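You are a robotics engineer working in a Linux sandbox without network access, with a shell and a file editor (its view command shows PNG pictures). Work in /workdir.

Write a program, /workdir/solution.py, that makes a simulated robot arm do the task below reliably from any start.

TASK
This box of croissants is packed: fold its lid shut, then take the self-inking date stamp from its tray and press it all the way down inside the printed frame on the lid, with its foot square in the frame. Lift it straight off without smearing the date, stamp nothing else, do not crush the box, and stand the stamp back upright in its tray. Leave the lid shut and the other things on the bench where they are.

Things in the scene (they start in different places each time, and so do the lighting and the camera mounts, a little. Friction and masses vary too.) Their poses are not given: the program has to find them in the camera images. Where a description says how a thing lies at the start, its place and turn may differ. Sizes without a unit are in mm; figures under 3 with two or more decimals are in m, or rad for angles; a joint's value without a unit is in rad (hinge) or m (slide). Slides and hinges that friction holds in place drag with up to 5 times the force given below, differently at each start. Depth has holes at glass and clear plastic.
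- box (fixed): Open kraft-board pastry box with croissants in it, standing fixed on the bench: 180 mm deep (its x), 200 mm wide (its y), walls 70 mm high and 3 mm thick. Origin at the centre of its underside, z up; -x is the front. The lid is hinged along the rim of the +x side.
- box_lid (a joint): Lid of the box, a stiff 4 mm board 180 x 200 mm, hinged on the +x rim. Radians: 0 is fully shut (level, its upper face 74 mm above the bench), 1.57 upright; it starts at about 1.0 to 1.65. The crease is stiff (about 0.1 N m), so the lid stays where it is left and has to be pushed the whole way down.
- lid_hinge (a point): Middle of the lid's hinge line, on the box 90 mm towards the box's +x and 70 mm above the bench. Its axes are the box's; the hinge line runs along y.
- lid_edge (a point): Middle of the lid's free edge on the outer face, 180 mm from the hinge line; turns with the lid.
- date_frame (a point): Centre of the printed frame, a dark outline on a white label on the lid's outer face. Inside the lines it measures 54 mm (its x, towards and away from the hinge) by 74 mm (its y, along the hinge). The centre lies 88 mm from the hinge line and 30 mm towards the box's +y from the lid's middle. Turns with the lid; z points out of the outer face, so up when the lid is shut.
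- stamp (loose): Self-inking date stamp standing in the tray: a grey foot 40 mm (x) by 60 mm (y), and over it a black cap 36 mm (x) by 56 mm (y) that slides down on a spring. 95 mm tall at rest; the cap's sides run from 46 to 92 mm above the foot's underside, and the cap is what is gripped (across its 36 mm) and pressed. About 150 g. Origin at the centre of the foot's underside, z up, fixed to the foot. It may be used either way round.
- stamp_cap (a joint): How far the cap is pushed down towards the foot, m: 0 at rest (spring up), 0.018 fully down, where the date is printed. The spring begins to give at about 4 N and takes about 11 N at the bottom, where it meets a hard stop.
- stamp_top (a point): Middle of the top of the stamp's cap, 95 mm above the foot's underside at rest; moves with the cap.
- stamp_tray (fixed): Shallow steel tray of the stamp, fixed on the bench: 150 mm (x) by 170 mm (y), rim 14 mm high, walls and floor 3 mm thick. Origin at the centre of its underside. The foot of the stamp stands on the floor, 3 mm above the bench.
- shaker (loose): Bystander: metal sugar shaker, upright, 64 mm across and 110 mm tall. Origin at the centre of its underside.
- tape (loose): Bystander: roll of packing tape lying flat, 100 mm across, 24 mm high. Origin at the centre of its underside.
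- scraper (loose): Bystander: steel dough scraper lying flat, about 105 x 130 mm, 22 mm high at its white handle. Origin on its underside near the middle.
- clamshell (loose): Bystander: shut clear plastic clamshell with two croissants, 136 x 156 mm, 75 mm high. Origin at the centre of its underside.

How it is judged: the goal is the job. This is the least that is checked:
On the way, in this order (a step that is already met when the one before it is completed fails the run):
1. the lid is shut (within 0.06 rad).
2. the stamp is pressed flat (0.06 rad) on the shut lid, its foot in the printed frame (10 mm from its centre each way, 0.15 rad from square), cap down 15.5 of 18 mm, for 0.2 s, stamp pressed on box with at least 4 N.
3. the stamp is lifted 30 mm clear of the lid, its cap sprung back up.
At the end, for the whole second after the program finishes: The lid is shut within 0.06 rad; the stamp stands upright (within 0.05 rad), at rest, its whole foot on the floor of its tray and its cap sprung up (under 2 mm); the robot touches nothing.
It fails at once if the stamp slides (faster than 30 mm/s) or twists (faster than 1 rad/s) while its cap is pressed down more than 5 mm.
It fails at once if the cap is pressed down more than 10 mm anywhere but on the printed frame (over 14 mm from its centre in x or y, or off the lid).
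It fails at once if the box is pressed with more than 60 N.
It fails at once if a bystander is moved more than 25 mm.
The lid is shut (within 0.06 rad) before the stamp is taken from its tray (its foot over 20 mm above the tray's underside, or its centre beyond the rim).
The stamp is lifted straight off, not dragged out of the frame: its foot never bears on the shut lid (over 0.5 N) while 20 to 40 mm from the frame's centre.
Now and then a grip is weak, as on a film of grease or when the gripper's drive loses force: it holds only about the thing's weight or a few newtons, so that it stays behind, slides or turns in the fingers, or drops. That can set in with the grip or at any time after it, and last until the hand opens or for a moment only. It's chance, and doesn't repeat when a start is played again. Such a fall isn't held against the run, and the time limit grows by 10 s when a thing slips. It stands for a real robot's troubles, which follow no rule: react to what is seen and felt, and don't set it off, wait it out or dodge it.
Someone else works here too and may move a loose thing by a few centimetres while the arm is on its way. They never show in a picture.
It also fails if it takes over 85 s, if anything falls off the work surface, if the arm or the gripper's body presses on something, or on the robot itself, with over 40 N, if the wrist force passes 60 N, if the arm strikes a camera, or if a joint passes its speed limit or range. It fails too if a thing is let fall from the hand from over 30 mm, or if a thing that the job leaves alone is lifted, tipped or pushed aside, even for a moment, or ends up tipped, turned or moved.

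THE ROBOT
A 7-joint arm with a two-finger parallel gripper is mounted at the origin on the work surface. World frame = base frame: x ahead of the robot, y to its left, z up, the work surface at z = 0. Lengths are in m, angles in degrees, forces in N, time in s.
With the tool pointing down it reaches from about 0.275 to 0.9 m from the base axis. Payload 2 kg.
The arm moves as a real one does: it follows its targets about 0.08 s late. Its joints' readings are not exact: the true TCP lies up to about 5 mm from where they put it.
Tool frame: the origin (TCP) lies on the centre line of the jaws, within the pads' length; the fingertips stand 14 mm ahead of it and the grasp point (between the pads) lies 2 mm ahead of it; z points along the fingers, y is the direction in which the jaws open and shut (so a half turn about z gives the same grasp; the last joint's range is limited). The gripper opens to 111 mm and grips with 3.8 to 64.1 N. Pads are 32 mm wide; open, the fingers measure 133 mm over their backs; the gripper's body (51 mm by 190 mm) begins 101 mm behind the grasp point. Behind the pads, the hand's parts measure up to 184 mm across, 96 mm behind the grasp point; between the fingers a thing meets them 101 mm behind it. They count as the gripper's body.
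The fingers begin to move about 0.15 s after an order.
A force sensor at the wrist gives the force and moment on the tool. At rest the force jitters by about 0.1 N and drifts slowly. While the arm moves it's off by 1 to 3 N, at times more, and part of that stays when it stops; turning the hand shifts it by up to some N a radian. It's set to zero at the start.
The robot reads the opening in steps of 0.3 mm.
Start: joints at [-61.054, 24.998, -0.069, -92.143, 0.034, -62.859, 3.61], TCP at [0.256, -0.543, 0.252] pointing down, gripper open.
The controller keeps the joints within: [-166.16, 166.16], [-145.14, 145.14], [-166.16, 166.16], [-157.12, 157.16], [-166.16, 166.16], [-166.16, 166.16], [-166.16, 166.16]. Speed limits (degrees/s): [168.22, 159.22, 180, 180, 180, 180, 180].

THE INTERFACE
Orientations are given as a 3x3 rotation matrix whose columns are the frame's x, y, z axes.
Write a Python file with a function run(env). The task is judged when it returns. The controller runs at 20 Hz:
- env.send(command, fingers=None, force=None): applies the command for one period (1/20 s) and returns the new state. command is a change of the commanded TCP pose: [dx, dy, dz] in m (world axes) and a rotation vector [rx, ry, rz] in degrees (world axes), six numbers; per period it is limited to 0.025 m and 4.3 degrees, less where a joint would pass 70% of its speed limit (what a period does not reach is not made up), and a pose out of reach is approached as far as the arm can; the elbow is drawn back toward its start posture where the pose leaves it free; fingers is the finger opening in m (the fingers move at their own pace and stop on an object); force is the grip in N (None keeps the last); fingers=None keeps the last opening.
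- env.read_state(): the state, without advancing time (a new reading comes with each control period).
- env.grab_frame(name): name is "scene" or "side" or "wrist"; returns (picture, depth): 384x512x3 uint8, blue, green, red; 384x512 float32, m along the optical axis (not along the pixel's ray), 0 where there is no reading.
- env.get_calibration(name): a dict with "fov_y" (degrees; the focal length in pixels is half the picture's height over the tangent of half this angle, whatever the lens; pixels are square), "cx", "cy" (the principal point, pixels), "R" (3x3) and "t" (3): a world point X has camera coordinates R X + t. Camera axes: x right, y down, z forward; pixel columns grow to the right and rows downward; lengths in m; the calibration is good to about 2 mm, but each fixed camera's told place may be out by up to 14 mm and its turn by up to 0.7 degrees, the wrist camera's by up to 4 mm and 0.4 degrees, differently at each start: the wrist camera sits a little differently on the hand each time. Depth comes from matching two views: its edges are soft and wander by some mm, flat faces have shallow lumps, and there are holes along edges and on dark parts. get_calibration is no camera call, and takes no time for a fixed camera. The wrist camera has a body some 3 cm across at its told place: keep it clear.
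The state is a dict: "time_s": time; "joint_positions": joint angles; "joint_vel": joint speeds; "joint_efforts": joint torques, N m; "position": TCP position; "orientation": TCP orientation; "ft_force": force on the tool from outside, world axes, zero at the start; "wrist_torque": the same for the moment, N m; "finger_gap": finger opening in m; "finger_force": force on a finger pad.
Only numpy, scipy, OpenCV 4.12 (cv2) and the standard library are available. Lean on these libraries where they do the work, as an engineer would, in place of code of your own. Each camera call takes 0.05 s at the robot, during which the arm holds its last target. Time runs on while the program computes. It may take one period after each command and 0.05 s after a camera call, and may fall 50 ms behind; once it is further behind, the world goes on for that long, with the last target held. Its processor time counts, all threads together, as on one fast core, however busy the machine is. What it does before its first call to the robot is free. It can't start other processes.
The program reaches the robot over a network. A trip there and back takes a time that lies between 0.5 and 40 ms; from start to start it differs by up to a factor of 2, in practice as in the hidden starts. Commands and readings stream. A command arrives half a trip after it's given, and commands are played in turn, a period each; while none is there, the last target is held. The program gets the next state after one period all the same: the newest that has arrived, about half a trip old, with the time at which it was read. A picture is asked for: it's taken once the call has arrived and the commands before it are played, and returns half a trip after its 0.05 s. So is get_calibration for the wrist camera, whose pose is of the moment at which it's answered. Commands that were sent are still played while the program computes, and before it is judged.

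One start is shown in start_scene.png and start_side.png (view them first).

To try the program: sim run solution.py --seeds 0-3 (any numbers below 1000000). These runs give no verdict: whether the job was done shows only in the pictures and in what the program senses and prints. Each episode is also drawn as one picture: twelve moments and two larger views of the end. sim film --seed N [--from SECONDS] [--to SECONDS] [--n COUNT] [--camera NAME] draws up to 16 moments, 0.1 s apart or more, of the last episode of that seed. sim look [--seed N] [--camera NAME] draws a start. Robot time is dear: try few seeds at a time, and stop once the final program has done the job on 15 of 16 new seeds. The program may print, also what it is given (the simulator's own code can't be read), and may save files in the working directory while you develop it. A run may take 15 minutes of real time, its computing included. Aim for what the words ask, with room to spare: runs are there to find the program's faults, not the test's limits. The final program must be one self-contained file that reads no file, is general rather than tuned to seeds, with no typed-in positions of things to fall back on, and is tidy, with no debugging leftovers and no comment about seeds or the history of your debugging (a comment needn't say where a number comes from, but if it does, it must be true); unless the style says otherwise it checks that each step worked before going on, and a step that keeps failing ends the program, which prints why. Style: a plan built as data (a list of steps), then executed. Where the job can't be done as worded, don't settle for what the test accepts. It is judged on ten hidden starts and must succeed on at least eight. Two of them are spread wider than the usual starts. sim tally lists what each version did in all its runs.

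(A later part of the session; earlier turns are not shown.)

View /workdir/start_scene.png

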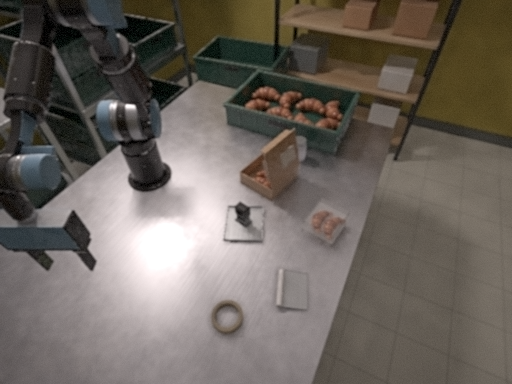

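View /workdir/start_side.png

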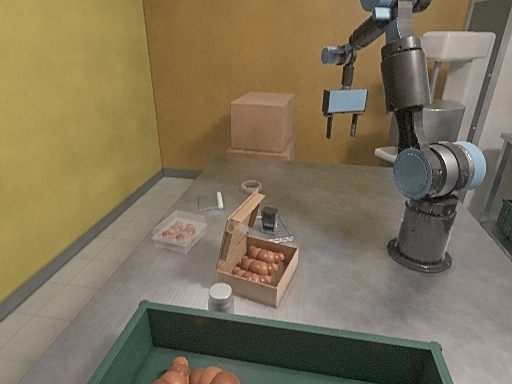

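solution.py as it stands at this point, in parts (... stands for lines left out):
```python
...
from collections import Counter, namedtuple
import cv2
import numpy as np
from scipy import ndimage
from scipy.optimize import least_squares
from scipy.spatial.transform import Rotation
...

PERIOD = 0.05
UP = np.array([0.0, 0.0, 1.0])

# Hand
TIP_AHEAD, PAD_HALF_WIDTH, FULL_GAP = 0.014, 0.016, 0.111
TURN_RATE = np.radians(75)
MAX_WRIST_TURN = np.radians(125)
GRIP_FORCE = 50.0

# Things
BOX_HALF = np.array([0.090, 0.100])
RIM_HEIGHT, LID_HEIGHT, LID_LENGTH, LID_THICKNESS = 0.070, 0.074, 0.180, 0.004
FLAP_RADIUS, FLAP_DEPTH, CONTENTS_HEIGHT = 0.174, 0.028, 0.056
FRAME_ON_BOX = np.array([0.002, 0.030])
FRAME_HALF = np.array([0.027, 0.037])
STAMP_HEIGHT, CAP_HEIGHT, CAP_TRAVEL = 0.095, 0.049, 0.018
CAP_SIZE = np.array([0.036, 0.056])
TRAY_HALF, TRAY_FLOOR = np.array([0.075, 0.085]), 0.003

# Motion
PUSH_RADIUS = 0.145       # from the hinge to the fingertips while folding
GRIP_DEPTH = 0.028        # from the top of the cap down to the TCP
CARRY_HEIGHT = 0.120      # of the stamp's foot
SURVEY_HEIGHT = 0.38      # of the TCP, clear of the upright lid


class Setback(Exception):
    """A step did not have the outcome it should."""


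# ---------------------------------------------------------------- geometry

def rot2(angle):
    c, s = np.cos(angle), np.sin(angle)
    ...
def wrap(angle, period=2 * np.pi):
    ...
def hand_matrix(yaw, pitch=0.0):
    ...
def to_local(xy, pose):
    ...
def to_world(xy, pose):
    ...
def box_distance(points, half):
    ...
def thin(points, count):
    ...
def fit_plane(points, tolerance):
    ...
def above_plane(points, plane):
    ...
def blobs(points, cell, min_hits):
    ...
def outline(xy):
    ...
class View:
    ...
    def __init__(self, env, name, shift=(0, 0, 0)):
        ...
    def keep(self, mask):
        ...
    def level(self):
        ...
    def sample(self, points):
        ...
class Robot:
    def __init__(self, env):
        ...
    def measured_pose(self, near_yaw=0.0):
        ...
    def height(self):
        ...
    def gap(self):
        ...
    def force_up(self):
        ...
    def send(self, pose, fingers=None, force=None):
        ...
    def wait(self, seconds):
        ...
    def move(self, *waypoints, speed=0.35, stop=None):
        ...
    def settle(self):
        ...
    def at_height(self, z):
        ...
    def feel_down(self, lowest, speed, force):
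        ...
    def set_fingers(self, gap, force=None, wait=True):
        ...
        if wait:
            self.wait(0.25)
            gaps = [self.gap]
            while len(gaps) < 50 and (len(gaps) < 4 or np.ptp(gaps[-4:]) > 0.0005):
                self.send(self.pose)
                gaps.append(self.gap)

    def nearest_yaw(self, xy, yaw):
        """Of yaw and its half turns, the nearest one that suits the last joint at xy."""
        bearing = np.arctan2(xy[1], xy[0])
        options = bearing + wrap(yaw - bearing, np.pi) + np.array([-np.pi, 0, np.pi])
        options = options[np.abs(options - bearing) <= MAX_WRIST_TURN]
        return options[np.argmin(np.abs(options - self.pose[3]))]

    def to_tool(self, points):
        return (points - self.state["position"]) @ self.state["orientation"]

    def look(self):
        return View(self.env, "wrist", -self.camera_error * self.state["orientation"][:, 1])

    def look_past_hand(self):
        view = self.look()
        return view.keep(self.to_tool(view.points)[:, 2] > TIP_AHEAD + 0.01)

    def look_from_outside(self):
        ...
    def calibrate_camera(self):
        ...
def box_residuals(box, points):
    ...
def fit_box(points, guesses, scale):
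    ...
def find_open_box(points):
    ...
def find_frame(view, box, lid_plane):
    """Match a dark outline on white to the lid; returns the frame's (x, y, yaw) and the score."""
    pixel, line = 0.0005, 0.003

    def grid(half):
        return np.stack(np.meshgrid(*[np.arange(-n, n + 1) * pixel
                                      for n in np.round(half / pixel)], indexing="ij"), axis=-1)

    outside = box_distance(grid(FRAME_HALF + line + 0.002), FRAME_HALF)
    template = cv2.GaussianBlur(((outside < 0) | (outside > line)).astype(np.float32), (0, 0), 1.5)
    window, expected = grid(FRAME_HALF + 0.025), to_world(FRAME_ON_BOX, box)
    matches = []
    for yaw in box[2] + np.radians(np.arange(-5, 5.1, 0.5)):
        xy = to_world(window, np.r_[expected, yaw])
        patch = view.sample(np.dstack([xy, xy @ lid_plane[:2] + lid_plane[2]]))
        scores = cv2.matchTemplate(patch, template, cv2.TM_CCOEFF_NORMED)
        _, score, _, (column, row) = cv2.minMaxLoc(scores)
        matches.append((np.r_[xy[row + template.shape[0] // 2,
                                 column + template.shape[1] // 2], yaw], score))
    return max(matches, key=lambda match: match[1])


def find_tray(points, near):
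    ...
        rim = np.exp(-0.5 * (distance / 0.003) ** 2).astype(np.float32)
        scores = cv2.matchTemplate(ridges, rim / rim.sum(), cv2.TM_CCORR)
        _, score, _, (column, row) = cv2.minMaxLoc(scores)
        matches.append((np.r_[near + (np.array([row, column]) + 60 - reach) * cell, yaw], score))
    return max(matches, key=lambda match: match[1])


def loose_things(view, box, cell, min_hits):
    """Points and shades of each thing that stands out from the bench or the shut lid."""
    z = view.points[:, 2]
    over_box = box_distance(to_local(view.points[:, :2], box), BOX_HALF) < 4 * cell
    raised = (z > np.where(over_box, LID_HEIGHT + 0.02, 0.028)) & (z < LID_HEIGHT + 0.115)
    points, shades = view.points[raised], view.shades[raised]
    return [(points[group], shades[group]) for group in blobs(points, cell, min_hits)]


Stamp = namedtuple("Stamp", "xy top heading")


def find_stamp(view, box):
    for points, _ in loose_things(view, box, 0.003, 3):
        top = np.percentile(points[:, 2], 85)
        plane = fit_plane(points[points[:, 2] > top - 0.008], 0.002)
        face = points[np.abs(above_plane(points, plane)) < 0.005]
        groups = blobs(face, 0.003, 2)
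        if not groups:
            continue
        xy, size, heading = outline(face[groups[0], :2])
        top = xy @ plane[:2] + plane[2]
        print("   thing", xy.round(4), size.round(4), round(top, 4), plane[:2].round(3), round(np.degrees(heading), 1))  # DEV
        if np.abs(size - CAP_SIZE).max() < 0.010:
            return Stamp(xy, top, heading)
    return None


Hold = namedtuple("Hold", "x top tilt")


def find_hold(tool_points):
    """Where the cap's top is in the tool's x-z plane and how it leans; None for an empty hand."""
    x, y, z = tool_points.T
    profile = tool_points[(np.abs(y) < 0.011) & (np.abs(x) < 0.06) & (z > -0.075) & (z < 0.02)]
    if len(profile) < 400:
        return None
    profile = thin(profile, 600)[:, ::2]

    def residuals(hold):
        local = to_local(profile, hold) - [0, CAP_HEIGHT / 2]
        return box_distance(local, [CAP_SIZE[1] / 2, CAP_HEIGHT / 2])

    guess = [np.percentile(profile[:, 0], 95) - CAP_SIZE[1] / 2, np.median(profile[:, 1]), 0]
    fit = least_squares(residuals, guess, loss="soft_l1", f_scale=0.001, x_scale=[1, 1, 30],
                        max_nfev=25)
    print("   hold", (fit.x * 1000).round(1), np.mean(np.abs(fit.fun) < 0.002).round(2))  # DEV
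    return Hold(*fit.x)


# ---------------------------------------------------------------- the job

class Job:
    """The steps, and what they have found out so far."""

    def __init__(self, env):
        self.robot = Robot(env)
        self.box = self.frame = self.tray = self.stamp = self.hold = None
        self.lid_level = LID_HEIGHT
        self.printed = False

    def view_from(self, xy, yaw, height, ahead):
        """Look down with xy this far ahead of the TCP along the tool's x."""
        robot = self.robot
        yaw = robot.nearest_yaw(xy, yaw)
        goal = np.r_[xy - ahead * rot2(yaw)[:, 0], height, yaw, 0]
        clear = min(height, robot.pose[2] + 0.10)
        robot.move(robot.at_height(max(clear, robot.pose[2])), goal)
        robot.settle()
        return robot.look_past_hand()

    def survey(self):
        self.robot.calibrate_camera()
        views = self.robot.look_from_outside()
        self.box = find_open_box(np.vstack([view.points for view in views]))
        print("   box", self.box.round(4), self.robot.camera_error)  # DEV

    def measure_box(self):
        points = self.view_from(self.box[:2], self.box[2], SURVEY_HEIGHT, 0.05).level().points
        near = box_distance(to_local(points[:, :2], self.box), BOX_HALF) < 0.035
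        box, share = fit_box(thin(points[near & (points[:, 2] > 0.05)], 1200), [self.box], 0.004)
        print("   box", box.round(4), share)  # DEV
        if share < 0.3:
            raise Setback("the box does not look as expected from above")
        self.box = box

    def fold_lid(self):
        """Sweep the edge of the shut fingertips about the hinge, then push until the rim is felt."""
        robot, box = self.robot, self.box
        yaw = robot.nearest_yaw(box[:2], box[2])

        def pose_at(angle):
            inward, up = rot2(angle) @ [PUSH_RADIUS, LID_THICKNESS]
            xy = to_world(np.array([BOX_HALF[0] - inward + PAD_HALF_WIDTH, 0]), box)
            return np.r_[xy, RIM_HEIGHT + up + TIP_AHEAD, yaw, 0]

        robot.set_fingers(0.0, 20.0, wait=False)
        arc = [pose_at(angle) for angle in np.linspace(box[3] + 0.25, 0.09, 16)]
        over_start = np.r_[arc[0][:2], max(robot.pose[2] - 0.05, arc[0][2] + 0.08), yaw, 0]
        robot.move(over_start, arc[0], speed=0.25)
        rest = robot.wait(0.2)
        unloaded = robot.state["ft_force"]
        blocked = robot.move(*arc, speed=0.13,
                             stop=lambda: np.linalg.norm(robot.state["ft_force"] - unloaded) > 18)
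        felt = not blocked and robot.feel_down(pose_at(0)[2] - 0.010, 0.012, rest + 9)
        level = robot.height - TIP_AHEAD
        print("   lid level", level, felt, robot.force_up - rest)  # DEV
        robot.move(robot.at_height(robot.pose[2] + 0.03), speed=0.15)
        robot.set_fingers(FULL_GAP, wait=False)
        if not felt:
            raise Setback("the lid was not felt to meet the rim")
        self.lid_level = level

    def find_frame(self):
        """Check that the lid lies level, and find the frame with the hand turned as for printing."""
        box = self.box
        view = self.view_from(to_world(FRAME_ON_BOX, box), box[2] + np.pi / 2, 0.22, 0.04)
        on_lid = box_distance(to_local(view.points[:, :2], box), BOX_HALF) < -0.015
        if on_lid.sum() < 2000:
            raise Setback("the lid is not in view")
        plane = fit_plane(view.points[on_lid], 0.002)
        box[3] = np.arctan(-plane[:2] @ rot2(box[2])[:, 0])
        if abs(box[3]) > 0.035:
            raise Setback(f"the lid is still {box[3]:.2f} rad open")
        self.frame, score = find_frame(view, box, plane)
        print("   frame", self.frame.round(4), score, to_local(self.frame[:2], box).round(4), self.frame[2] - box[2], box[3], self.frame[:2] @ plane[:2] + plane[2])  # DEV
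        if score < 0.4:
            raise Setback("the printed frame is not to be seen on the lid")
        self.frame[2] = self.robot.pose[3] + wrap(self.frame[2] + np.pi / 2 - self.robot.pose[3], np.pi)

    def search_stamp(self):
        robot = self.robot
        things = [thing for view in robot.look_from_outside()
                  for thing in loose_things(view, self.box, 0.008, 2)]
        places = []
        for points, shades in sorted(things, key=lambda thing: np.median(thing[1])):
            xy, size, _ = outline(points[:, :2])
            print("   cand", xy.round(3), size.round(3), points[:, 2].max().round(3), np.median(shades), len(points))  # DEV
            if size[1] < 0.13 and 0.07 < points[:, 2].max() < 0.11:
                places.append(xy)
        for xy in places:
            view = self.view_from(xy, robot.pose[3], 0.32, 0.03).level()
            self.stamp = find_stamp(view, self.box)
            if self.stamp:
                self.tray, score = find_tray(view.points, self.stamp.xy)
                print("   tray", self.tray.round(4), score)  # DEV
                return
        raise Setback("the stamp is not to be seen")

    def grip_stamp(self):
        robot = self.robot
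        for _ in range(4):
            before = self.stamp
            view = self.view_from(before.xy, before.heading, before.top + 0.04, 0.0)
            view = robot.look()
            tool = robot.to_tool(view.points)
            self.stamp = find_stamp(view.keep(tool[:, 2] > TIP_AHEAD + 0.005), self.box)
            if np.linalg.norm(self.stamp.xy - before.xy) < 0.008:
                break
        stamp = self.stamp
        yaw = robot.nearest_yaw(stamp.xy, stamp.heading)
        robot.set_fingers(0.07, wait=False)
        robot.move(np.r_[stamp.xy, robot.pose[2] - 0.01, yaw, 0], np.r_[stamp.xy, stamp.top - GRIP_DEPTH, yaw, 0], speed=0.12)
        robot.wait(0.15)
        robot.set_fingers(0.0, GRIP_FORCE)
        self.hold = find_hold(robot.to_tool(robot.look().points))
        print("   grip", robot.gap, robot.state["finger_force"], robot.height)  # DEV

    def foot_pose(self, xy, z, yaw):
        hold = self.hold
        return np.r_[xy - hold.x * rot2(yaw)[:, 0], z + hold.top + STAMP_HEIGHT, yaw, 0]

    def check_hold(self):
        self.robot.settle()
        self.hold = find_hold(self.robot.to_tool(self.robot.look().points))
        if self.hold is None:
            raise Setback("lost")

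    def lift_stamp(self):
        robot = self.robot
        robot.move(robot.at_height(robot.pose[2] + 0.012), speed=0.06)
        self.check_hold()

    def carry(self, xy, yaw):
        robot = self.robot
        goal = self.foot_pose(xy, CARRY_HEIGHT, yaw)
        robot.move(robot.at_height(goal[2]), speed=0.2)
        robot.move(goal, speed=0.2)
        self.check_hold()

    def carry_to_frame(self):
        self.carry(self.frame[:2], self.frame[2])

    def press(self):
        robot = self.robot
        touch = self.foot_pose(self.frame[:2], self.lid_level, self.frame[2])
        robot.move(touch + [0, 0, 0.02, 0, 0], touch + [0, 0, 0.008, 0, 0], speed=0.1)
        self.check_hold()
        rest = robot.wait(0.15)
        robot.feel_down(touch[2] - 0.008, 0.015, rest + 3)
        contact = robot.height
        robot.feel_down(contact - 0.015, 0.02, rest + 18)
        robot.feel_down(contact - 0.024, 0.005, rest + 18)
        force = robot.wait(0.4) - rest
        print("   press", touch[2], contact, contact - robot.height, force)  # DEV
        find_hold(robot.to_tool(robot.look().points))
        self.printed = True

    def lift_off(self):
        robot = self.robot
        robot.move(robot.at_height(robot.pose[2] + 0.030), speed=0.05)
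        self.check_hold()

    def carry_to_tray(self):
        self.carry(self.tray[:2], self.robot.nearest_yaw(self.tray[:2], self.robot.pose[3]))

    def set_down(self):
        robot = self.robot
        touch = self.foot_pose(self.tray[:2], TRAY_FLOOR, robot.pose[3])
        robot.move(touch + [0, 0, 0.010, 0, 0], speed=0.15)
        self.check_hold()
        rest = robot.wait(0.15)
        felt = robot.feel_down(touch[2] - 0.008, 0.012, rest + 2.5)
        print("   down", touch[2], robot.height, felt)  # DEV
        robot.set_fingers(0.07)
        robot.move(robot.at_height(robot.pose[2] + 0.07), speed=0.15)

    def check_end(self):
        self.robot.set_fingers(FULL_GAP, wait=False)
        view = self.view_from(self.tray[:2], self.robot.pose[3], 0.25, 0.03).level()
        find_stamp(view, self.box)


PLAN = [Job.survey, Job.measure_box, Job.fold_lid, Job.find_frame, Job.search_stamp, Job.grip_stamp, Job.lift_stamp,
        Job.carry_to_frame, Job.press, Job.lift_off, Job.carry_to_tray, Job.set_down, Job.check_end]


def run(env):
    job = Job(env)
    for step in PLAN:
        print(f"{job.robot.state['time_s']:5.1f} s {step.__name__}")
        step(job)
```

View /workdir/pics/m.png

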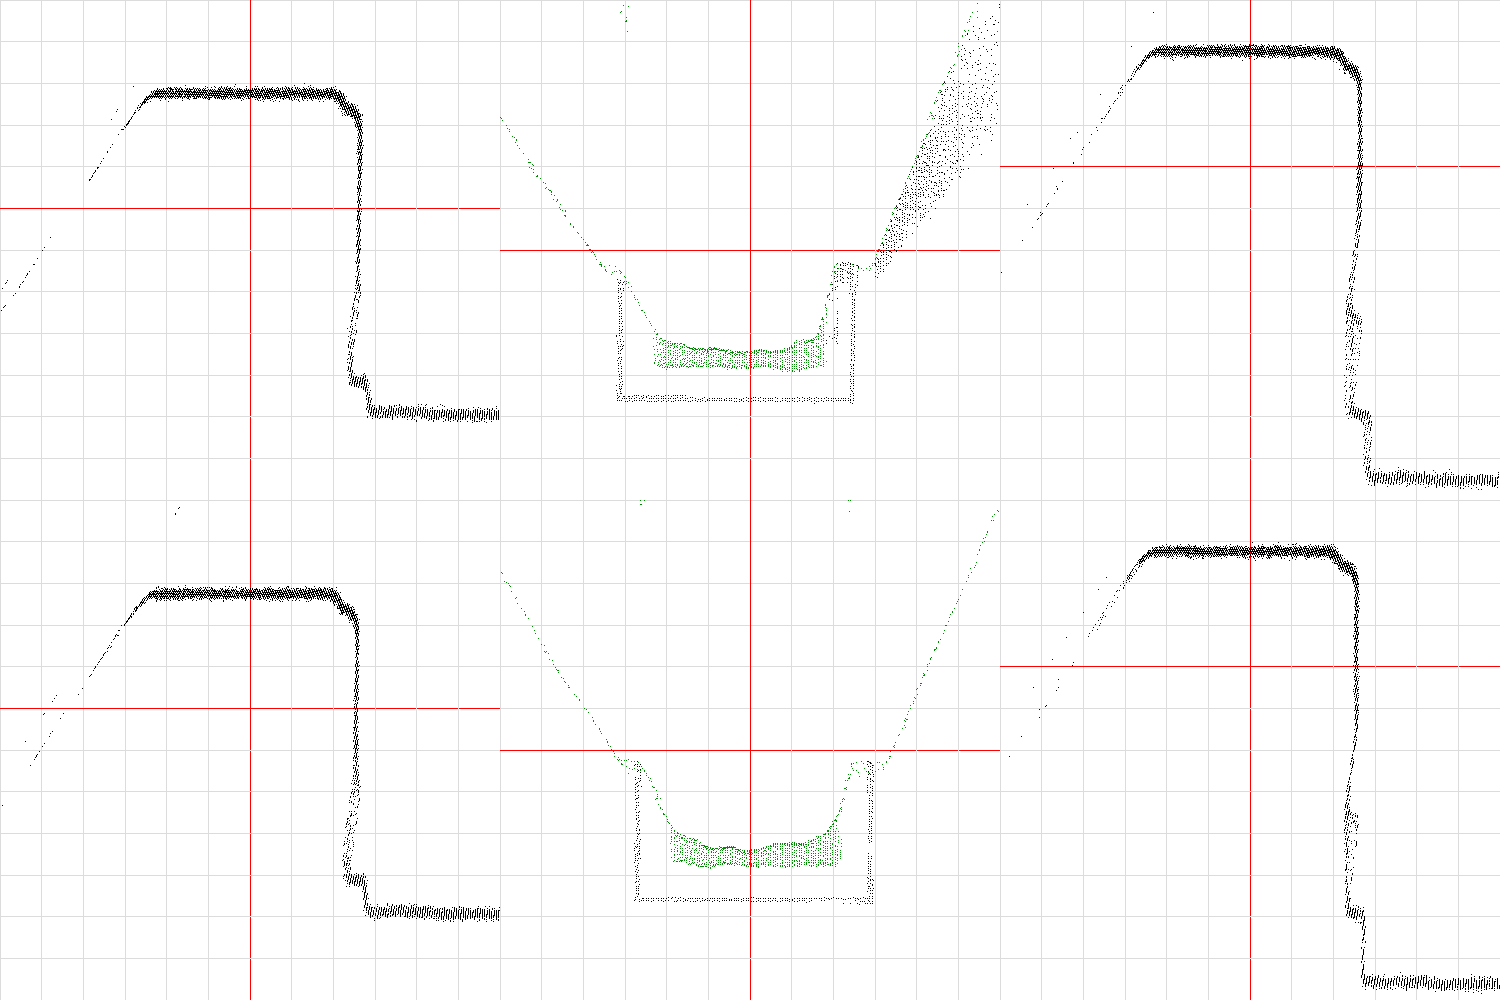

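```bash
cd /workdir; cp solution.py v1.py; python3 - <<'E'
s=open('solution.py').read()
s=s.replace("MAX_WRIST_TURN = np.radians(125)","MAX_WRIST_TURN = np.radians(135)")
s=s.replace("pixel, line = 0.0005, 0.003","pixel, line = 0.0005, 0.002")
s=s.replace("TRAY_HALF, TRAY_FLOOR = np.array([0.075, 0.085]), 0.003","FOOT_HALF = np.array([0.020, 0.030])\nTRAY_HALF, TRAY_SHEET = np.array([0.075, 0.085]), 0.003")
s=s.replace("GRIP_FORCE = 50.0","GRIP_FORCE = 50.0\nCAMERA_IN_TOOL = np.array([0.073, 0.007, -0.182])")
s=s.replace('''of the TCP, clear of the upright lid
''','''of the TCP, clear of the upright lid
SEARCH_HEIGHT = 0.32      # of the TCP, with the whole tray in view
FINGER_ROOM = 0.040       # how much wider than the cap the fingers open
MAX_SETBACKS = 4          # of one step
''')
a=s.index("    def nearest_yaw"); b=s.index("    def to_tool")
s=s[:a]+'''    def nearest_yaw(self, xy, yaw, near=None):
        """Of the half turns of yaw that suit the last joint at xy, the one nearest to `near`."""
        bearing = np.arctan2(xy[1], xy[0])
        options = bearing + wrap(yaw - bearing, np.pi) + np.array([-np.pi, 0, np.pi])
        options = options[np.abs(options - bearing) <= MAX_WRIST_TURN]
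        return options[np.argmin(np.abs(options - (self.pose[3] if near is None else near)))]

'''+s[b:]
s=s.replace('''        view = self.look()
        return view.keep(self.to_tool(view.points)[:, 2] > TIP_AHEAD + 0.01)
''','''        """A wrist view without the hand's own points."""
        view = self.look()
        _, y, z = self.to_tool(view.points).T
        between_pads = (np.abs(y) < self.gap / 2 - 0.008) & (z > -0.05)
        return view.keep((z > TIP_AHEAD + 0.008) | between_pads)
''')
s=s[:s.index("def loose_things")]+'''def loose_things(view, box, cell, min_hits):
    """Points, shades and ground level of each thing that stands out from the bench or shut lid."""
    z = view.points[:, 2]
    from_box = box_distance(to_local(view.points[:, :2], box), BOX_HALF)
    raised = (z > np.where(from_box < 3 * cell, LID_HEIGHT + 0.02, 0.027)) & (z < 0.2)
    points, shades, from_box = view.points[raised], view.shades[raised], from_box[raised]
    return [(points[group], shades[group], LID_HEIGHT * (np.median(from_box[group]) < 0))
            for group in blobs(points, cell, min_hits)]


# top: middle of the cap's top; axis: from foot to cap; heading: of the long side seen from above;
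# width: of the cap across that side; tilt: of the uppermost face; ground: level of bench or lid.
Stamp = namedtuple("Stamp", "top axis upright heading width tilt ground")


def as_stamp(points, shades, ground):
    """The stamp, standing or lying, if the thing's upper face is one of its faces; else None."""
    upper = points[:, 2] > np.percentile(points[:, 2], 85) - 0.012
    plane = fit_plane(points[upper], 0.002)
    face = np.flatnonzero(np.abs(above_plane(points, plane)) < 0.006)
    pieces = blobs(points[face], 0.003, 2)
    if not pieces:
        return None
    face = face[pieces[0]]
    xy, size, heading = outline(points[face, :2])
    centre = np.r_[xy, xy @ plane[:2] + plane[2]]
    normal = np.r_[-plane[:2], 1] / np.hypot(1, np.linalg.norm(plane[:2]))
    height, tilt = centre[2] - ground, np.arccos(normal[2])
    print("   thing", centre.round(4), size.round(4), round(tilt, 3), round(np.degrees(heading), 1), np.median(shades[face]))  # DEV
    if np.abs(size - CAP_SIZE).max() < 0.010 and abs(height - STAMP_HEIGHT - 0.003) < 0.010 + 0.03 * tilt:
        return Stamp(centre, normal, True, heading, CAP_SIZE[0], tilt, ground)
    for width, thickness in (CAP_SIZE, CAP_SIZE[::-1]):
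        if (np.abs(size - [width, STAMP_HEIGHT]).max() < 0.011
                and -0.008 < height - thickness < 0.018):
            along = rot2(heading)[:, 0]
            ahead = (points[face, :2] - xy) @ along > 0
            if np.median(shades[face][ahead]) > np.median(shades[face][~ahead]):
                along = -along                  # the cap is the darker end
            axis = np.r_[along, along @ plane[:2]] / np.hypot(1, along @ plane[:2])
            top = centre - normal * thickness / 2 + axis * STAMP_HEIGHT / 2
            return Stamp(top, axis, False, heading, width, tilt, ground)
    return None


def find_stamp(view, box):
    stamps = (as_stamp(*thing) for thing in loose_things(view, box, 0.003, 3))
    return next(filter(None, stamps), None)


def likely_places(views, box):
    """Where the fixed cameras see things of the stamp's size, darkest first."""
    places = []
    for view in views:
        for points, shades, ground in loose_things(view, box, 0.008, 2):
            xy, size, _ = outline(points[:, :2])
            if size[1] < 0.16 and np.percentile(points[:, 2], 95) - ground < STAMP_HEIGHT + 0.018:
                upper = points[:, 2] >= np.median(points[:, 2])
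                places.append((np.median(shades[upper]) / np.median(view.shades),
                               points[upper, :2].mean(axis=0)))
    print("   cand", [(round(float(a), 2), b.round(3)) for a, b in sorted(places, key=lambda p: p[0])[:4]])  # DEV
    return [xy for _, xy in sorted(places, key=lambda place: place[0])]


# The middle of the cap's top in the tool's x-z plane, and how the stamp leans in that plane.
Hold = namedtuple("Hold", "x z tilt")


def find_hold(tool_points):
    """Fit the cap's profile to the strip between the pads; None if the cap is not there."""
    x, y, z = tool_points.T
    profile = tool_points[(np.abs(y) < 0.011) & (np.abs(x) < 0.06) & (z > -0.075) & (z < 0.05)][:, ::2]
    if len(profile) < 400:
        return None
    profile = thin(profile[profile[:, 1] < np.percentile(profile[:, 1], 10) + 0.035], 500)

    def residuals(hold):
        local = to_local(profile, hold) - [0, CAP_HEIGHT / 2]
        return box_distance(local, [CAP_SIZE[1] / 2, CAP_HEIGHT / 2])

    guess = [np.percentile(profile[:, 0], 95) - CAP_SIZE[1] / 2, np.median(profile[:, 1])]
    for tilt in (0.0, 0.5, -0.5):
        fit = least_squares(residuals, [*guess, tilt], loss="soft_l1", f_scale=0.001,
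                            x_scale=[1, 1, 30], max_nfev=25)
        print("   hold", (fit.x * 1000).round(1), np.mean(np.abs(fit.fun) < 0.002).round(2))  # DEV
        if np.mean(np.abs(fit.fun) < 0.002) > 0.75 and fit.x[1] < TIP_AHEAD and abs(fit.x[2]) < 0.8:
            return Hold(*fit.x)
    return None


def hand_is_clear(pose, gap, points):
    """Whether the fingers, the body and the camera would keep off the points."""
    tool = (points - pose[:3]) @ hand_matrix(*pose[3:])
    x, y, z = np.abs(tool[:, 0]), np.abs(tool[:, 1]), tool[:, 2]
    fingers = (x < PAD_HALF_WIDTH) & (np.abs(y - gap / 2 - 0.006) < 0.008) & (z < TIP_AHEAD)
    body = (x < 0.032) & (y < 0.1) & (z < -0.09)
    camera = np.linalg.norm(tool - CAMERA_IN_TOOL, axis=1) < 0.03
    return np.count_nonzero(fingers | body | camera) < 25


# ---------------------------------------------------------------- the job

class Job:
    """The steps, and what they have found out so far."""

    def __init__(self, env):
        self.robot = Robot(env)
        self.box = self.frame = self.tray = self.stamp = None
        self.lid_level = None       # as felt by the arm
        self.hold = None            # of the stamp while it is in the hand
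        self.rest_place = None      # where to stand the stamp if the grip has to be renewed
        self.printed = False

    # -- conditions

    def always(self):
        return True

    def unprinted(self):
        return not self.printed

    def toppled(self):
        return not self.stamp.upright

    # -- shared moves

    def view_from(self, xy, yaw, height, ahead):
        """Look down with xy this far ahead of the TCP along the tool's x."""
        robot = self.robot
        yaw = robot.nearest_yaw(xy, yaw)
        robot.move(robot.at_height(max(robot.pose[2], height - 0.03)),
                   np.r_[xy - ahead * rot2(yaw)[:, 0], height, yaw, 0])
        robot.settle()
        return robot.look_past_hand()

    def foot_pose(self, foot, yaw):
        """The hand pose that has the held stamp upright with its foot at the given point."""
        pitch = -self.hold.tilt if abs(self.hold.tilt) > 0.02 else 0.0
        top = hand_matrix(yaw, pitch) @ [self.hold.x, 0, self.hold.z]
        return np.r_[foot + STAMP_HEIGHT * UP - top, yaw, pitch]

    def hand_is_empty(self):
        return self.robot.gap < CAP_SIZE[0] - 0.008

    def remeasure_hold(self, tool_points=None):
        """Update the hold from a picture; returns whether the stamp has moved in the fingers."""
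        robot = self.robot
        if tool_points is None:
            robot.settle()
            tool_points = robot.to_tool(robot.look().points)
        hold = None if self.hand_is_empty() else find_hold(tool_points)
        if hold is None:
            raise Setback("the stamp has slipped out of the fingers")
        change, self.hold = np.abs(np.subtract(hold, self.hold)), hold
        return bool(np.any(change > [0.003, 0.003, 0.03]))

    def require_firm_hold(self):
        if self.remeasure_hold():
            raise Setback("the stamp has slipped in the fingers")

    def carry(self, *waypoints, speed=0.2):
        if self.robot.move(*waypoints, speed=speed, stop=self.hand_is_empty):
            raise Setback("the stamp has dropped")

    def raise_stamp(self):
        self.carry(self.robot.at_height(self.foot_pose(CARRY_HEIGHT * UP, 0)[2]))

    def close_on_cap(self, pose, width):
        """Straddle the cap from above, giving way at a touch, and grip it."""
        robot = self.robot
        rest = robot.wait(0.15)
        if robot.move(pose, speed=0.045, stop=lambda: robot.force_up > rest + 3.5):
            robot.move(robot.at_height(robot.height + 0.01), speed=0.15)
            raise Setback("a finger met something on its way down to the cap")
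        robot.wait(0.1)
        if self.stamp.upright:
            seen = find_stamp(robot.look_past_hand(), self.box)
            if seen and np.linalg.norm(seen.top[:2] - pose[:2]) > 0.010:
                raise Setback("the stamp is no longer midway between the fingers")
        robot.set_fingers(0.0, GRIP_FORCE)
        if abs(robot.gap - width) > 0.005:
            raise Setback(f"the fingers closed to {robot.gap * 1000:.0f} mm, not on the cap")

    def stand_stamp(self, margin=0.008):
        """Lower the stamp until its foot meets the rest place, short of pressing it, and let go."""
        robot = self.robot
        touch = self.foot_pose(self.rest_place, robot.pose[3])
        hover = np.r_[touch[:2], np.clip(robot.pose[2], touch[2], touch[2] + margin), touch[3:]]
        self.carry(np.r_[touch[:2], max(robot.pose[2], hover[2]), touch[3:]], hover, speed=0.15)
        rest = robot.wait(0.35)
        felt = robot.feel_down(touch[2] - margin, 0.012, rest + 2.5)
        print("   down", round(robot.height - touch[2], 4), felt)  # DEV
        if felt:
            robot.move(robot.at_height(robot.height + 0.0005))
        self.let_go()

    def let_go(self):
        robot = self.robot
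        self.hold = None
        if not self.hand_is_empty():
            robot.set_fingers(min(robot.gap + FINGER_ROOM, FULL_GAP))
        robot.move(robot.at_height(robot.pose[2] + 0.07), speed=0.15)
        robot.set_fingers(FULL_GAP, wait=False)

    def free_hand(self):
        """After a setback: put down what is still held and draw back."""
        if self.hold and not self.hand_is_empty():
            try:
                return self.stand_stamp()
            except Setback:
                pass
        if self.hold or self.robot.pose[2] < 0.2:
            self.let_go()

    # -- steps

    def survey(self):
        self.robot.calibrate_camera()
        views = self.robot.look_from_outside()
        self.box = find_open_box(np.vstack([view.points for view in views]))

    def measure_box(self):
        points = self.view_from(self.box[:2], self.box[2], SURVEY_HEIGHT, 0.05).level().points
        near = box_distance(to_local(points[:, :2], self.box), BOX_HALF) < 0.035
        guesses = [np.r_[self.box[:3], lid] for lid in (self.box[3], 0.8, 0.2)]
        box, share = fit_box(thin(points[near & (points[:, 2] > 0.05)], 1000), guesses, 0.004)
        print("   box", self.box.round(3), box.round(3), round(share, 2))  # DEV
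        if share < 0.6:
            raise Setback("the box does not look as expected from above")
        self.box = box

    def fold_lid(self):
        """Sweep the edge of the shut fingertips about the hinge, then push until the rim is felt."""
        robot, box = self.robot, self.box
        yaw = robot.nearest_yaw(box[:2], box[2])

        def pose_at(angle):
            inward, up = rot2(angle) @ [PUSH_RADIUS, LID_THICKNESS]
            xy = to_world(np.array([BOX_HALF[0] - inward + PAD_HALF_WIDTH, 0]), box)
            return np.r_[xy, RIM_HEIGHT + up + TIP_AHEAD, yaw, 0]

        def blocked():
            return np.linalg.norm(robot.state["ft_force"] - unloaded) > 15

        robot.set_fingers(0.0, 20.0, wait=False)
        arc = [pose_at(angle) for angle in np.linspace(box[3] + 0.28, 0.06, 16)]
        robot.move(np.r_[arc[0][:2], SURVEY_HEIGHT - 0.05, yaw, 0], arc[0], speed=0.25)
        robot.settle()
        unloaded = robot.state["ft_force"]
        if robot.move(*arc, speed=0.12, stop=blocked):
            raise Setback("the lid resists folding")
        if not robot.feel_down(pose_at(0)[2] - 0.010, 0.005, robot.wait(0.25) + 5):
            raise Setback("the lid was not felt to meet the rim")
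        self.lid_level = robot.height - TIP_AHEAD
        print("   lid level", round(self.lid_level, 4))  # DEV
        robot.move(robot.at_height(robot.pose[2] + 0.03), speed=0.15)
        robot.set_fingers(FULL_GAP, wait=False)

    def locate_frame(self):
        """Check that the lid lies level, and find the frame with the hand turned as for printing."""
        robot, box = self.robot, self.box
        yaw = robot.nearest_yaw(box[:2], box[2] + np.pi / 2, near=np.arctan2(box[1], box[0]))
        xy = to_world(FRAME_ON_BOX, box)
        view = self.view_from(xy, yaw, 0.22, 0.04)
        on_lid = box_distance(to_local(view.points[:, :2], box), BOX_HALF) < -0.015
        if on_lid.sum() < 2000:
            raise Setback("the lid is not in view")
        plane = fit_plane(view.points[on_lid], 0.002)
        box[3] = np.arctan(-plane[:2] @ rot2(box[2])[:, 0])
        if abs(box[3]) > 0.035:
            raise Setback(f"the lid is still {box[3]:.2f} rad open")
        frame, score = find_frame(view, box, plane)
        print("   frame", frame.round(3), round(score, 2), to_local(frame[:2], box).round(4), round(frame[2] - box[2], 3), "lid", round(box[3], 4))  # DEV
        if score < 0.4:
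            raise Setback("the printed frame is not to be seen on the lid")
        box[:3] = *to_world(-FRAME_ON_BOX, frame), frame[2]
        self.frame = np.r_[frame[:2], robot.nearest_yaw(xy, frame[2] + np.pi / 2)]

    def search_stamp(self):
        """Look where the hand last had the stamp, then where the fixed cameras suggest."""
        robot = self.robot

        def places():
            if self.stamp:
                yield robot.pose[:2]
            yield from likely_places(robot.look_from_outside(), self.box)[:4]

        for xy in places():
            view = self.view_from(xy, robot.pose[3], SEARCH_HEIGHT, 0.03).level()
            stamp = find_stamp(view, self.box)
            if stamp is None:
                continue
            if self.tray is None:
                tray, score = find_tray(view.points, stamp.top[:2])
                print("   tray", tray.round(3), round(score, 4), to_local(stamp.top[:2], tray).round(3))  # DEV
                if score < 0.0009:
                    continue
                self.tray = tray
            self.stamp = stamp
            return
        raise Setback("the stamp is not to be seen")

    def right_stamp(self):
        """Grip the lying stamp aslant from its cap end, swing it upright and stand it in the tray."""
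        robot = self.robot
        middle = (self.stamp.top - self.stamp.axis * STAMP_HEIGHT / 2)[:2]
        bearing = np.arctan2(middle[1], middle[0])
        view = self.view_from(middle, robot.pose[3], 0.26, 0.03).level()
        stamp = find_stamp(view, self.box)
        if stamp is None or stamp.upright:
            raise Setback("the stamp does not lie as it seemed to")
        self.stamp = stamp
        yaw = robot.nearest_yaw(middle, stamp.heading, near=bearing)
        side = np.sign(stamp.axis[:2] @ rot2(yaw)[:, 0])
        grip = stamp.top - stamp.axis * CAP_HEIGHT / 2
        grip[2] = max(grip[2], stamp.ground + 0.030)
        options = [(np.r_[grip, yaw, side * np.radians(slant)], stamp.width + room)
                   for slant in (45, 30) for room in (0.03, 0.016)]
        pose, gap = next((option for option in options if hand_is_clear(*option, view.points)),
                         (None, None))
        if pose is None:
            raise Setback("the stamp has toppled where the hand has no room to pick it up")
        robot.set_fingers(gap, wait=False)
        robot.move(np.r_[pose[:2], 0.2, pose[3:]], pose + [0, 0, 0.05, 0, 0], speed=0.2)
        robot.settle()
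        self.close_on_cap(pose, stamp.width)
        x, _, z = robot.to_tool(stamp.top)
        lean = stamp.axis @ robot.state["orientation"]
        self.hold = Hold(x, z, np.arctan2(lean[0], -lean[2]))
        self.rest_place = np.r_[self.tray[:2], TRAY_SHEET]
        over_tray = self.foot_pose(np.r_[self.tray[:2], CARRY_HEIGHT], yaw)
        self.carry(robot.at_height(over_tray[2]), over_tray)
        self.stand_stamp(margin=0.015)
        self.search_stamp()
        if not self.stamp.upright:
            raise Setback("the stamp has toppled again")

    def grip_stamp(self):
        """Hover over the cap until a fresh picture shows it right below, then grip it."""
        robot = self.robot
        for _ in range(4):
            stamp = self.stamp
            yaw = robot.nearest_yaw(stamp.top, stamp.heading, near=self.frame[2])
            hover = np.r_[stamp.top + (TIP_AHEAD + 0.016) * UP, yaw, 0]
            robot.set_fingers(stamp.width + FINGER_ROOM, wait=False)
            robot.move(np.r_[hover[:2], max(hover[2], min(robot.pose[2], hover[2] + 0.03)), yaw, 0],
                       hover, speed=0.25)
            robot.settle()
            seen = find_stamp(robot.look_past_hand(), self.box)
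            if seen is None or not seen.upright:
                raise Setback("the stamp does not stand under the hand")
            self.stamp = seen
            turn = wrap(seen.heading - yaw, np.pi)
            if np.linalg.norm(seen.top - stamp.top) < 0.009 and abs(turn) < 0.12:
                break
        else:
            raise Setback("the stamp does not stay in one place")
        self.close_on_cap(np.r_[seen.top - GRIP_DEPTH * UP, yaw + turn, 0], seen.width)
        self.rest_place = seen.top - STAMP_HEIGHT * UP
        self.hold = find_hold(robot.to_tool(robot.look().points))
        if self.hold is None:
            raise Setback("the cap is not to be seen between the fingers")

    def lift_stamp(self):
        """A short lift shows whether the stamp comes along."""
        self.carry(self.robot.at_height(self.robot.pose[2] + 0.012), speed=0.06)
        self.require_firm_hold()
        self.raise_stamp()
        self.require_firm_hold()

    def carry_to_frame(self):
        self.carry(self.foot_pose(np.r_[self.frame[:2], CARRY_HEIGHT], self.frame[2]))
        self.rest_place = np.r_[self.frame[:2], self.lid_level]
        self.require_firm_hold()
        if abs(self.hold.tilt) > 0.03:
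            raise Setback("the stamp sits askew in the fingers")

    def press(self):
        """Feel the lid, ride the spring down to its stop and dwell; the picture confirms the depth."""
        robot = self.robot
        touch = self.foot_pose(self.rest_place, self.frame[2])
        self.carry(touch + [0, 0, 0.025, 0, 0], touch + [0, 0, 0.008, 0, 0], speed=0.1)
        self.require_firm_hold()
        rest = robot.wait(0.15)
        if not robot.feel_down(touch[2] - 0.007, 0.015, rest + 3):
            self.remeasure_hold()
            raise Setback("the lid was not felt under the stamp")
        contact = robot.height
        robot.feel_down(contact - CAP_TRAVEL + 0.003, 0.02, rest + 18)
        spring = max(robot.wait(0.15), rest + 10)
        robot.feel_down(contact - CAP_TRAVEL - 0.004, 0.004, spring + 4)
        force = min(robot.wait(0.15) for _ in range(3)) - rest
        points = robot.to_tool(robot.look().points)
        try:
            self.remeasure_hold(points)
        finally:
            robot.move(robot.at_height(contact), speed=0.05)
        beside_foot = (np.abs(points[:, 0] - self.hold.x - 0.045) < 0.01) & (np.abs(points[:, 1]) < 0.03)
        lid = np.median(points[beside_foot & (points[:, 2] > 0), 2])
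        depth = STAMP_HEIGHT - (lid - self.hold.z)
        print("   press", round(contact - touch[2], 4), "depth", round(depth, 4), "force", round(force, 1))  # DEV
        if not (depth > CAP_TRAVEL - 0.0015 and force > 9):
            self.remeasure_hold()
            raise Setback(f"the cap went down only {depth * 1000:.0f} mm, at {force:.0f} N")
        self.printed = True

    def carry_to_tray(self):
        robot = self.robot
        yaw = robot.nearest_yaw(self.tray[:2], robot.pose[3])
        self.carry(self.foot_pose(np.r_[self.tray[:2], CARRY_HEIGHT], yaw))
        self.rest_place = np.r_[self.tray[:2], TRAY_SHEET]
        self.remeasure_hold()

    def set_down(self):
        self.carry(self.foot_pose(self.rest_place + 0.045 * UP, self.robot.pose[3]))
        self.remeasure_hold()
        self.stand_stamp()

    def inspect(self):
        view = self.view_from(self.tray[:2], self.robot.pose[3], 0.22, 0.03).level()
        stamp = find_stamp(view, self.box)
        if stamp is None or not stamp.upright or stamp.tilt > 0.08:
            raise Setback("the stamp does not stand upright in the tray")
        corners = FOOT_HALF[::-1] * [[1, 1], [1, -1], [-1, 1], [-1, -1]]
        corners = to_local(to_world(corners, np.r_[stamp.top[:2], stamp.heading]), self.tray)
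        print("   margin", -box_distance(corners, TRAY_HALF - TRAY_SHEET).max().round(3))  # DEV
        if box_distance(corners, TRAY_HALF - TRAY_SHEET).max() > -0.003:
            raise Setback("the stamp's foot is not wholly on the tray's floor")


Step = namedtuple("Step", "action when resume_at")

PLAN = [
    Step(Job.survey,         Job.always,    resume_at=Job.survey),
    Step(Job.measure_box,    Job.always,    resume_at=Job.measure_box),
    Step(Job.fold_lid,       Job.always,    resume_at=Job.measure_box),
    Step(Job.locate_frame,   Job.always,    resume_at=Job.measure_box),
    Step(Job.search_stamp,   Job.always,    resume_at=Job.search_stamp),
    Step(Job.right_stamp,    Job.toppled,   resume_at=Job.search_stamp),
    Step(Job.grip_stamp,     Job.always,    resume_at=Job.search_stamp),
    Step(Job.lift_stamp,     Job.unprinted, resume_at=Job.search_stamp),
    Step(Job.carry_to_frame, Job.unprinted, resume_at=Job.search_stamp),
    Step(Job.press,          Job.unprinted, resume_at=Job.search_stamp),
    Step(Job.lift_stamp,     Job.always,    resume_at=Job.search_stamp),
    Step(Job.carry_to_tray,  Job.always,    resume_at=Job.search_stamp),
    Step(Job.set_down,       Job.always,    resume_at=Job.inspect),
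    Step(Job.inspect,        Job.always,    resume_at=Job.search_stamp),
]


def run(env):
    job = Job(env)
    actions = [step.action for step in PLAN]
    setbacks = Counter()
    index = 0
    while index < len(PLAN):
        step = PLAN[index]
        name = step.action.__name__
        try:
            if step.when(job):
                print(f"{job.robot.state['time_s']:5.1f} s  {name}")
                step.action(job)
            index += 1
        except Setback as setback:
            print(f"         {name} did not work: {setback}")
            job.free_hand()
            setbacks[index] += 1
            if setbacks[index] == MAX_SETBACKS:
                print(f"Giving up: {name} failed {MAX_SETBACKS} times; last because {setback}.")
                return
            index = actions.index(step.resume_at)
    print(f"{job.robot.state['time_s']:5.1f} s  done: lid shut, date printed, stamp in its tray.")
'''
open('solution.py','w').write(s)
E
cat solution.py rec.py > dev.py; sim run dev.py --seeds 3-6
```

```text
seed 3: ran (39.15 s, 0.53 s of it while the program computed)
  peaks (forces smoothed over 0.04 s; joint_speed as a share of its limit): {'wrist_N': 16.44, 'joint_speed': 0.4}
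  printed:
      0.0 s  survey
      0.0 s  measure_box
       box [0.528 0.105 0.059 1.389] [0.529 0.104 0.06  1.398] 0.96
      3.5 s  fold_lid
       lid level 0.0718
     10.4 s  locate_frame
       frame [0.53  0.132 0.06 ] 0.9 [0.003 0.028] 0.0 lid 0.0022
     12.4 s  search_stamp
       cand [(0.4, array([ 0.488, -0.244])), (0.54, array([ 0.474, -0.216])), (0.74, array([0.356, 0.731])), (0.74, array([0.458, 0.759]))]
       thing [ 0.4836 -0.2386  0.0975] [0.033  0.0517] 0.003 65.9 50.0
       tray [ 0.508 -0.241  2.827] 0.0018 [0.023 0.006]
     14.9 s  grip_stamp
       thing [ 0.4829 -0.2365  0.0971] [0.0344 0.0537] 0.016 66.3 54.0
       thing [ 0.483  -0.2367  0.0968] [0.0365 0.0551] 0.015 65.1 57.0
       hold [ -0.3 -29.    2.8] 0.95
     19.1 s  lift_stamp
       hold [ -0.3 -28.5   5.2] 0.95
       hold [ -0.4 -28.7   3.4] 0.94
     20.8 s  carry_to_frame
       hold [ -0.6 -28.8   1.7] 0.95
     23.7 s  press
       hold [ -0.3 -29.    2.5] 0.94
       hold [ -0.5 -28.8  -2.5] 0.95
       press 0.0008 depth 0.0181 force 16.7
     28.4 s  lift_stamp
       hold [ -0.4 -28.6   1.7] 0.95
       hold [ -0.5 -27.8   4.7] 0.93
     29.8 s  carry_to_tray
       hold [ -0.4 -28.9   4.8] 0.94
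     32.7 s  set_down
       hold [ -0.4 -29.    1. ] 0.95
       down -0.0009 True
     37.0 s  inspect
       thing [ 0.5082 -0.2411  0.0975] [0.0333 0.0535] 0.006 95.9 51.0
       margin 0.041
     37.7 s  done: lid shut, date printed, stamp in its tray.
    rec 6
seed 4: ran (40.25 s, 0.56 s of it while the program computed)
  peaks (forces smoothed over 0.04 s; joint_speed as a share of its limit): {'wrist_N': 17.39, 'joint_speed': 0.4}
  printed:
      0.0 s  survey
      0.0 s  measure_box
       box [ 0.515 -0.239 -0.292  1.517] [ 0.502 -0.232 -0.294  1.624] 0.94
      3.0 s  fold_lid
       lid level 0.0717
     10.6 s  locate_frame
       frame [ 0.532 -0.21  -0.294] 0.77 [0.023  0.0295] 0.0 lid -0.0009
     12.6 s  search_stamp
       cand [(0.25, array([0.59 , 0.147])), (0.47, array([0.6  , 0.164])), (0.49, array([0.351, 0.776])), (0.53, array([0.609, 0.631]))]
       thing [0.5984 0.1583 0.0979] [0.0335 0.0524] 0.007 54.4 44.0
       tray [0.616 0.164 2.827] 0.002 [0.015 0.011]
     15.5 s  grip_stamp
       thing [0.5985 0.1598 0.0919] [0.0344 0.0547] 0.007 55.0 64.0
       thing [0.6001 0.1619 0.0916] [0.0346 0.0488] 0.023 54.8 69.0
       hold [ -1.7 -28.   -2.7] 0.94
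     19.8 s  lift_stamp
       hold [ -1.6 -27.7   3.5] 0.95
       hold [ -1.6 -27.8   2.1] 0.95
     21.6 s  carry_to_frame
       hold [ -1.1 -28.1  10.4] 0.94
     24.1 s  press
       hold [ -1.4 -28.1   4.9] 0.93
       hold [ -1.5 -28.    4.2] 0.94
       press -0.0041 depth 0.0181 force 17.6
     29.3 s  lift_stamp
       hold [ -1.6 -27.7   0.7] 0.94
       hold [ -1.7 -27.4  -1.8] 0.94
     30.8 s  carry_to_tray
       hold [ -2.  -28.1   0.8] 0.94
     33.3 s  set_down
       hold [ -1.6 -28.1   5.3] 0.95
       down -0.0065 True
     38.1 s  inspect
       thing [0.6169 0.1652 0.0977] [0.0337 0.0539] 0.004 73.7 45.0
       margin 0.05
     38.8 s  done: lid shut, date printed, stamp in its tray.
    rec 7
seed 5: ran (38.52 s, 0.52 s of it while the program computed)
  peaks (forces smoothed over 0.04 s; joint_speed as a share of its limit): {'wrist_N': 19.36, 'joint_speed': 0.4}
  printed:
      0.0 s  survey
      0.0 s  measure_box
       box [ 0.388  0.213 -0.139  1.625] [ 0.393  0.214 -0.149  1.484] 0.97
      3.3 s  fold_lid
       lid level 0.072
     10.7 s  locate_frame
       frame [ 0.396  0.242 -0.149] 0.9 [-0.0005  0.028 ] 0.0 lid -0.0018
     12.7 s  search_stamp
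       cand [(0.41, array([ 0.51 , -0.093])), (0.42, array([ 0.489, -0.082])), (0.59, array([0.449, 0.758])), (0.73, array([0.349, 0.764]))]
       thing [ 0.51   -0.0814  0.0974] [0.0329 0.0536] 0.009 58.5 48.0
       tray [ 0.478 -0.079  2.67 ] 0.0019 [-0.029 -0.013]
     14.8 s  grip_stamp
       thing [ 0.5083 -0.082   0.0941] [0.0344 0.0544] 0.011 59.3 42.0
       thing [ 0.506  -0.0853  0.0937] [0.034  0.0458] 0.024 60.1 36.0
       hold [ -2.2 -27.9   5.7] 0.94
     19.0 s  lift_stamp
       hold [ -2.1 -27.6   6.6] 0.93
       hold [ -2.2 -27.8  10. ] 0.94
     20.7 s  carry_to_frame
       hold [ -2.3 -28.1   4.8] 0.94
     23.1 s  press
       hold [ -2.7 -28.2   2.2] 0.94
       hold [ -2.2 -28.    9.6] 0.94
       press -0.0017 depth 0.0183 force 19.4
     28.2 s  lift_stamp
       hold [ -2.1 -27.7   6. ] 0.94
       hold [ -1.9 -26.9   5.7] 0.94
     29.5 s  carry_to_tray
       hold [ -2.4 -28.1   7.6] 0.95
     31.8 s  set_down
       hold [ -2.2 -28.1   3.4] 0.94
       down -0.0039 True
     36.3 s  inspect
       thing [ 0.4781 -0.0816  0.0974] [0.0328 0.0522] 0.003 81.9 49.0
       margin 0.042
     37.1 s  done: lid shut, date printed, stamp in its tray.
    rec 5
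seed 6: ran (38.0 s, 0.56 s of it while the program computed)
  peaks (forces smoothed over 0.04 s; joint_speed as a share of its limit): {'wrist_N': 15.48, 'joint_speed': 0.42}
  printed:
      0.0 s  survey
      0.0 s  measure_box
       box [ 0.52  -0.277 -0.08   1.639] [ 0.515 -0.282 -0.082  1.533] 0.96
      2.9 s  fold_lid
       lid level 0.0715
     10.4 s  locate_frame
       frame [ 0.523 -0.251 -0.082] 0.9 [0.0055 0.0315] 0.0 lid -0.0036
     12.4 s  search_stamp
       cand [(0.31, array([0.632, 0.052])), (0.31, array([0.624, 0.079])), (0.57, array([0.228, 0.651])), (0.57, array([0.62, 0.63]))]
       thing [0.6309 0.0612 0.0976] [0.0327 0.0516] 0.019 177.5 40.0
       tray [0.615 0.077 2.985] 0.002 [-0.018  0.013]
     14.4 s  grip_stamp
       thing [0.629  0.0611 0.0984] [0.034  0.0543] 0.012 177.2 48.0
       thing [0.6278 0.0609 0.0979] [0.0341 0.0554] 0.016 179.1 65.0
       hold [ -2.4 -27.6   5.2] 0.95
     19.1 s  lift_stamp
       hold [ -2.6 -27.3  -1.9] 0.96
       hold [ -2.6 -27.2   0.8] 0.94
     20.9 s  carry_to_frame
       hold [ -2.4 -27.8   1.4] 0.96
     23.2 s  press
       hold [ -2.5 -27.9   0.9] 0.94
       hold [ -2.5 -27.6   3. ] 0.95
       press 0.0025 depth 0.0181 force 16.2
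     27.8 s  lift_stamp
       hold [ -2.3 -27.6   3.3] 0.95
       hold [ -2.5 -26.5   2.9] 0.93
     29.1 s  carry_to_tray
       hold [ -2.2 -27.6   1. ] 0.95
     31.5 s  set_down
       hold [ -2.5 -27.8   0.8] 0.94
       down 0.0001 True
     35.8 s  inspect
       thing [0.6166 0.076  0.0975] [0.0336 0.054 ] 0.007 84.6 40.0
       margin 0.048
     36.5 s  done: lid shut, date printed, stamp in its tray.
    rec 4
seed 3 drawn, picture: /workdir/pics/film_8_3.png
seed 4 drawn, picture: /workdir/pics/film_8_4.png
seed 5 drawn, picture: /workdir/pics/film_8_5.png
seed 6 drawn, picture: /workdir/pics/film_8_6.png
4 run
```

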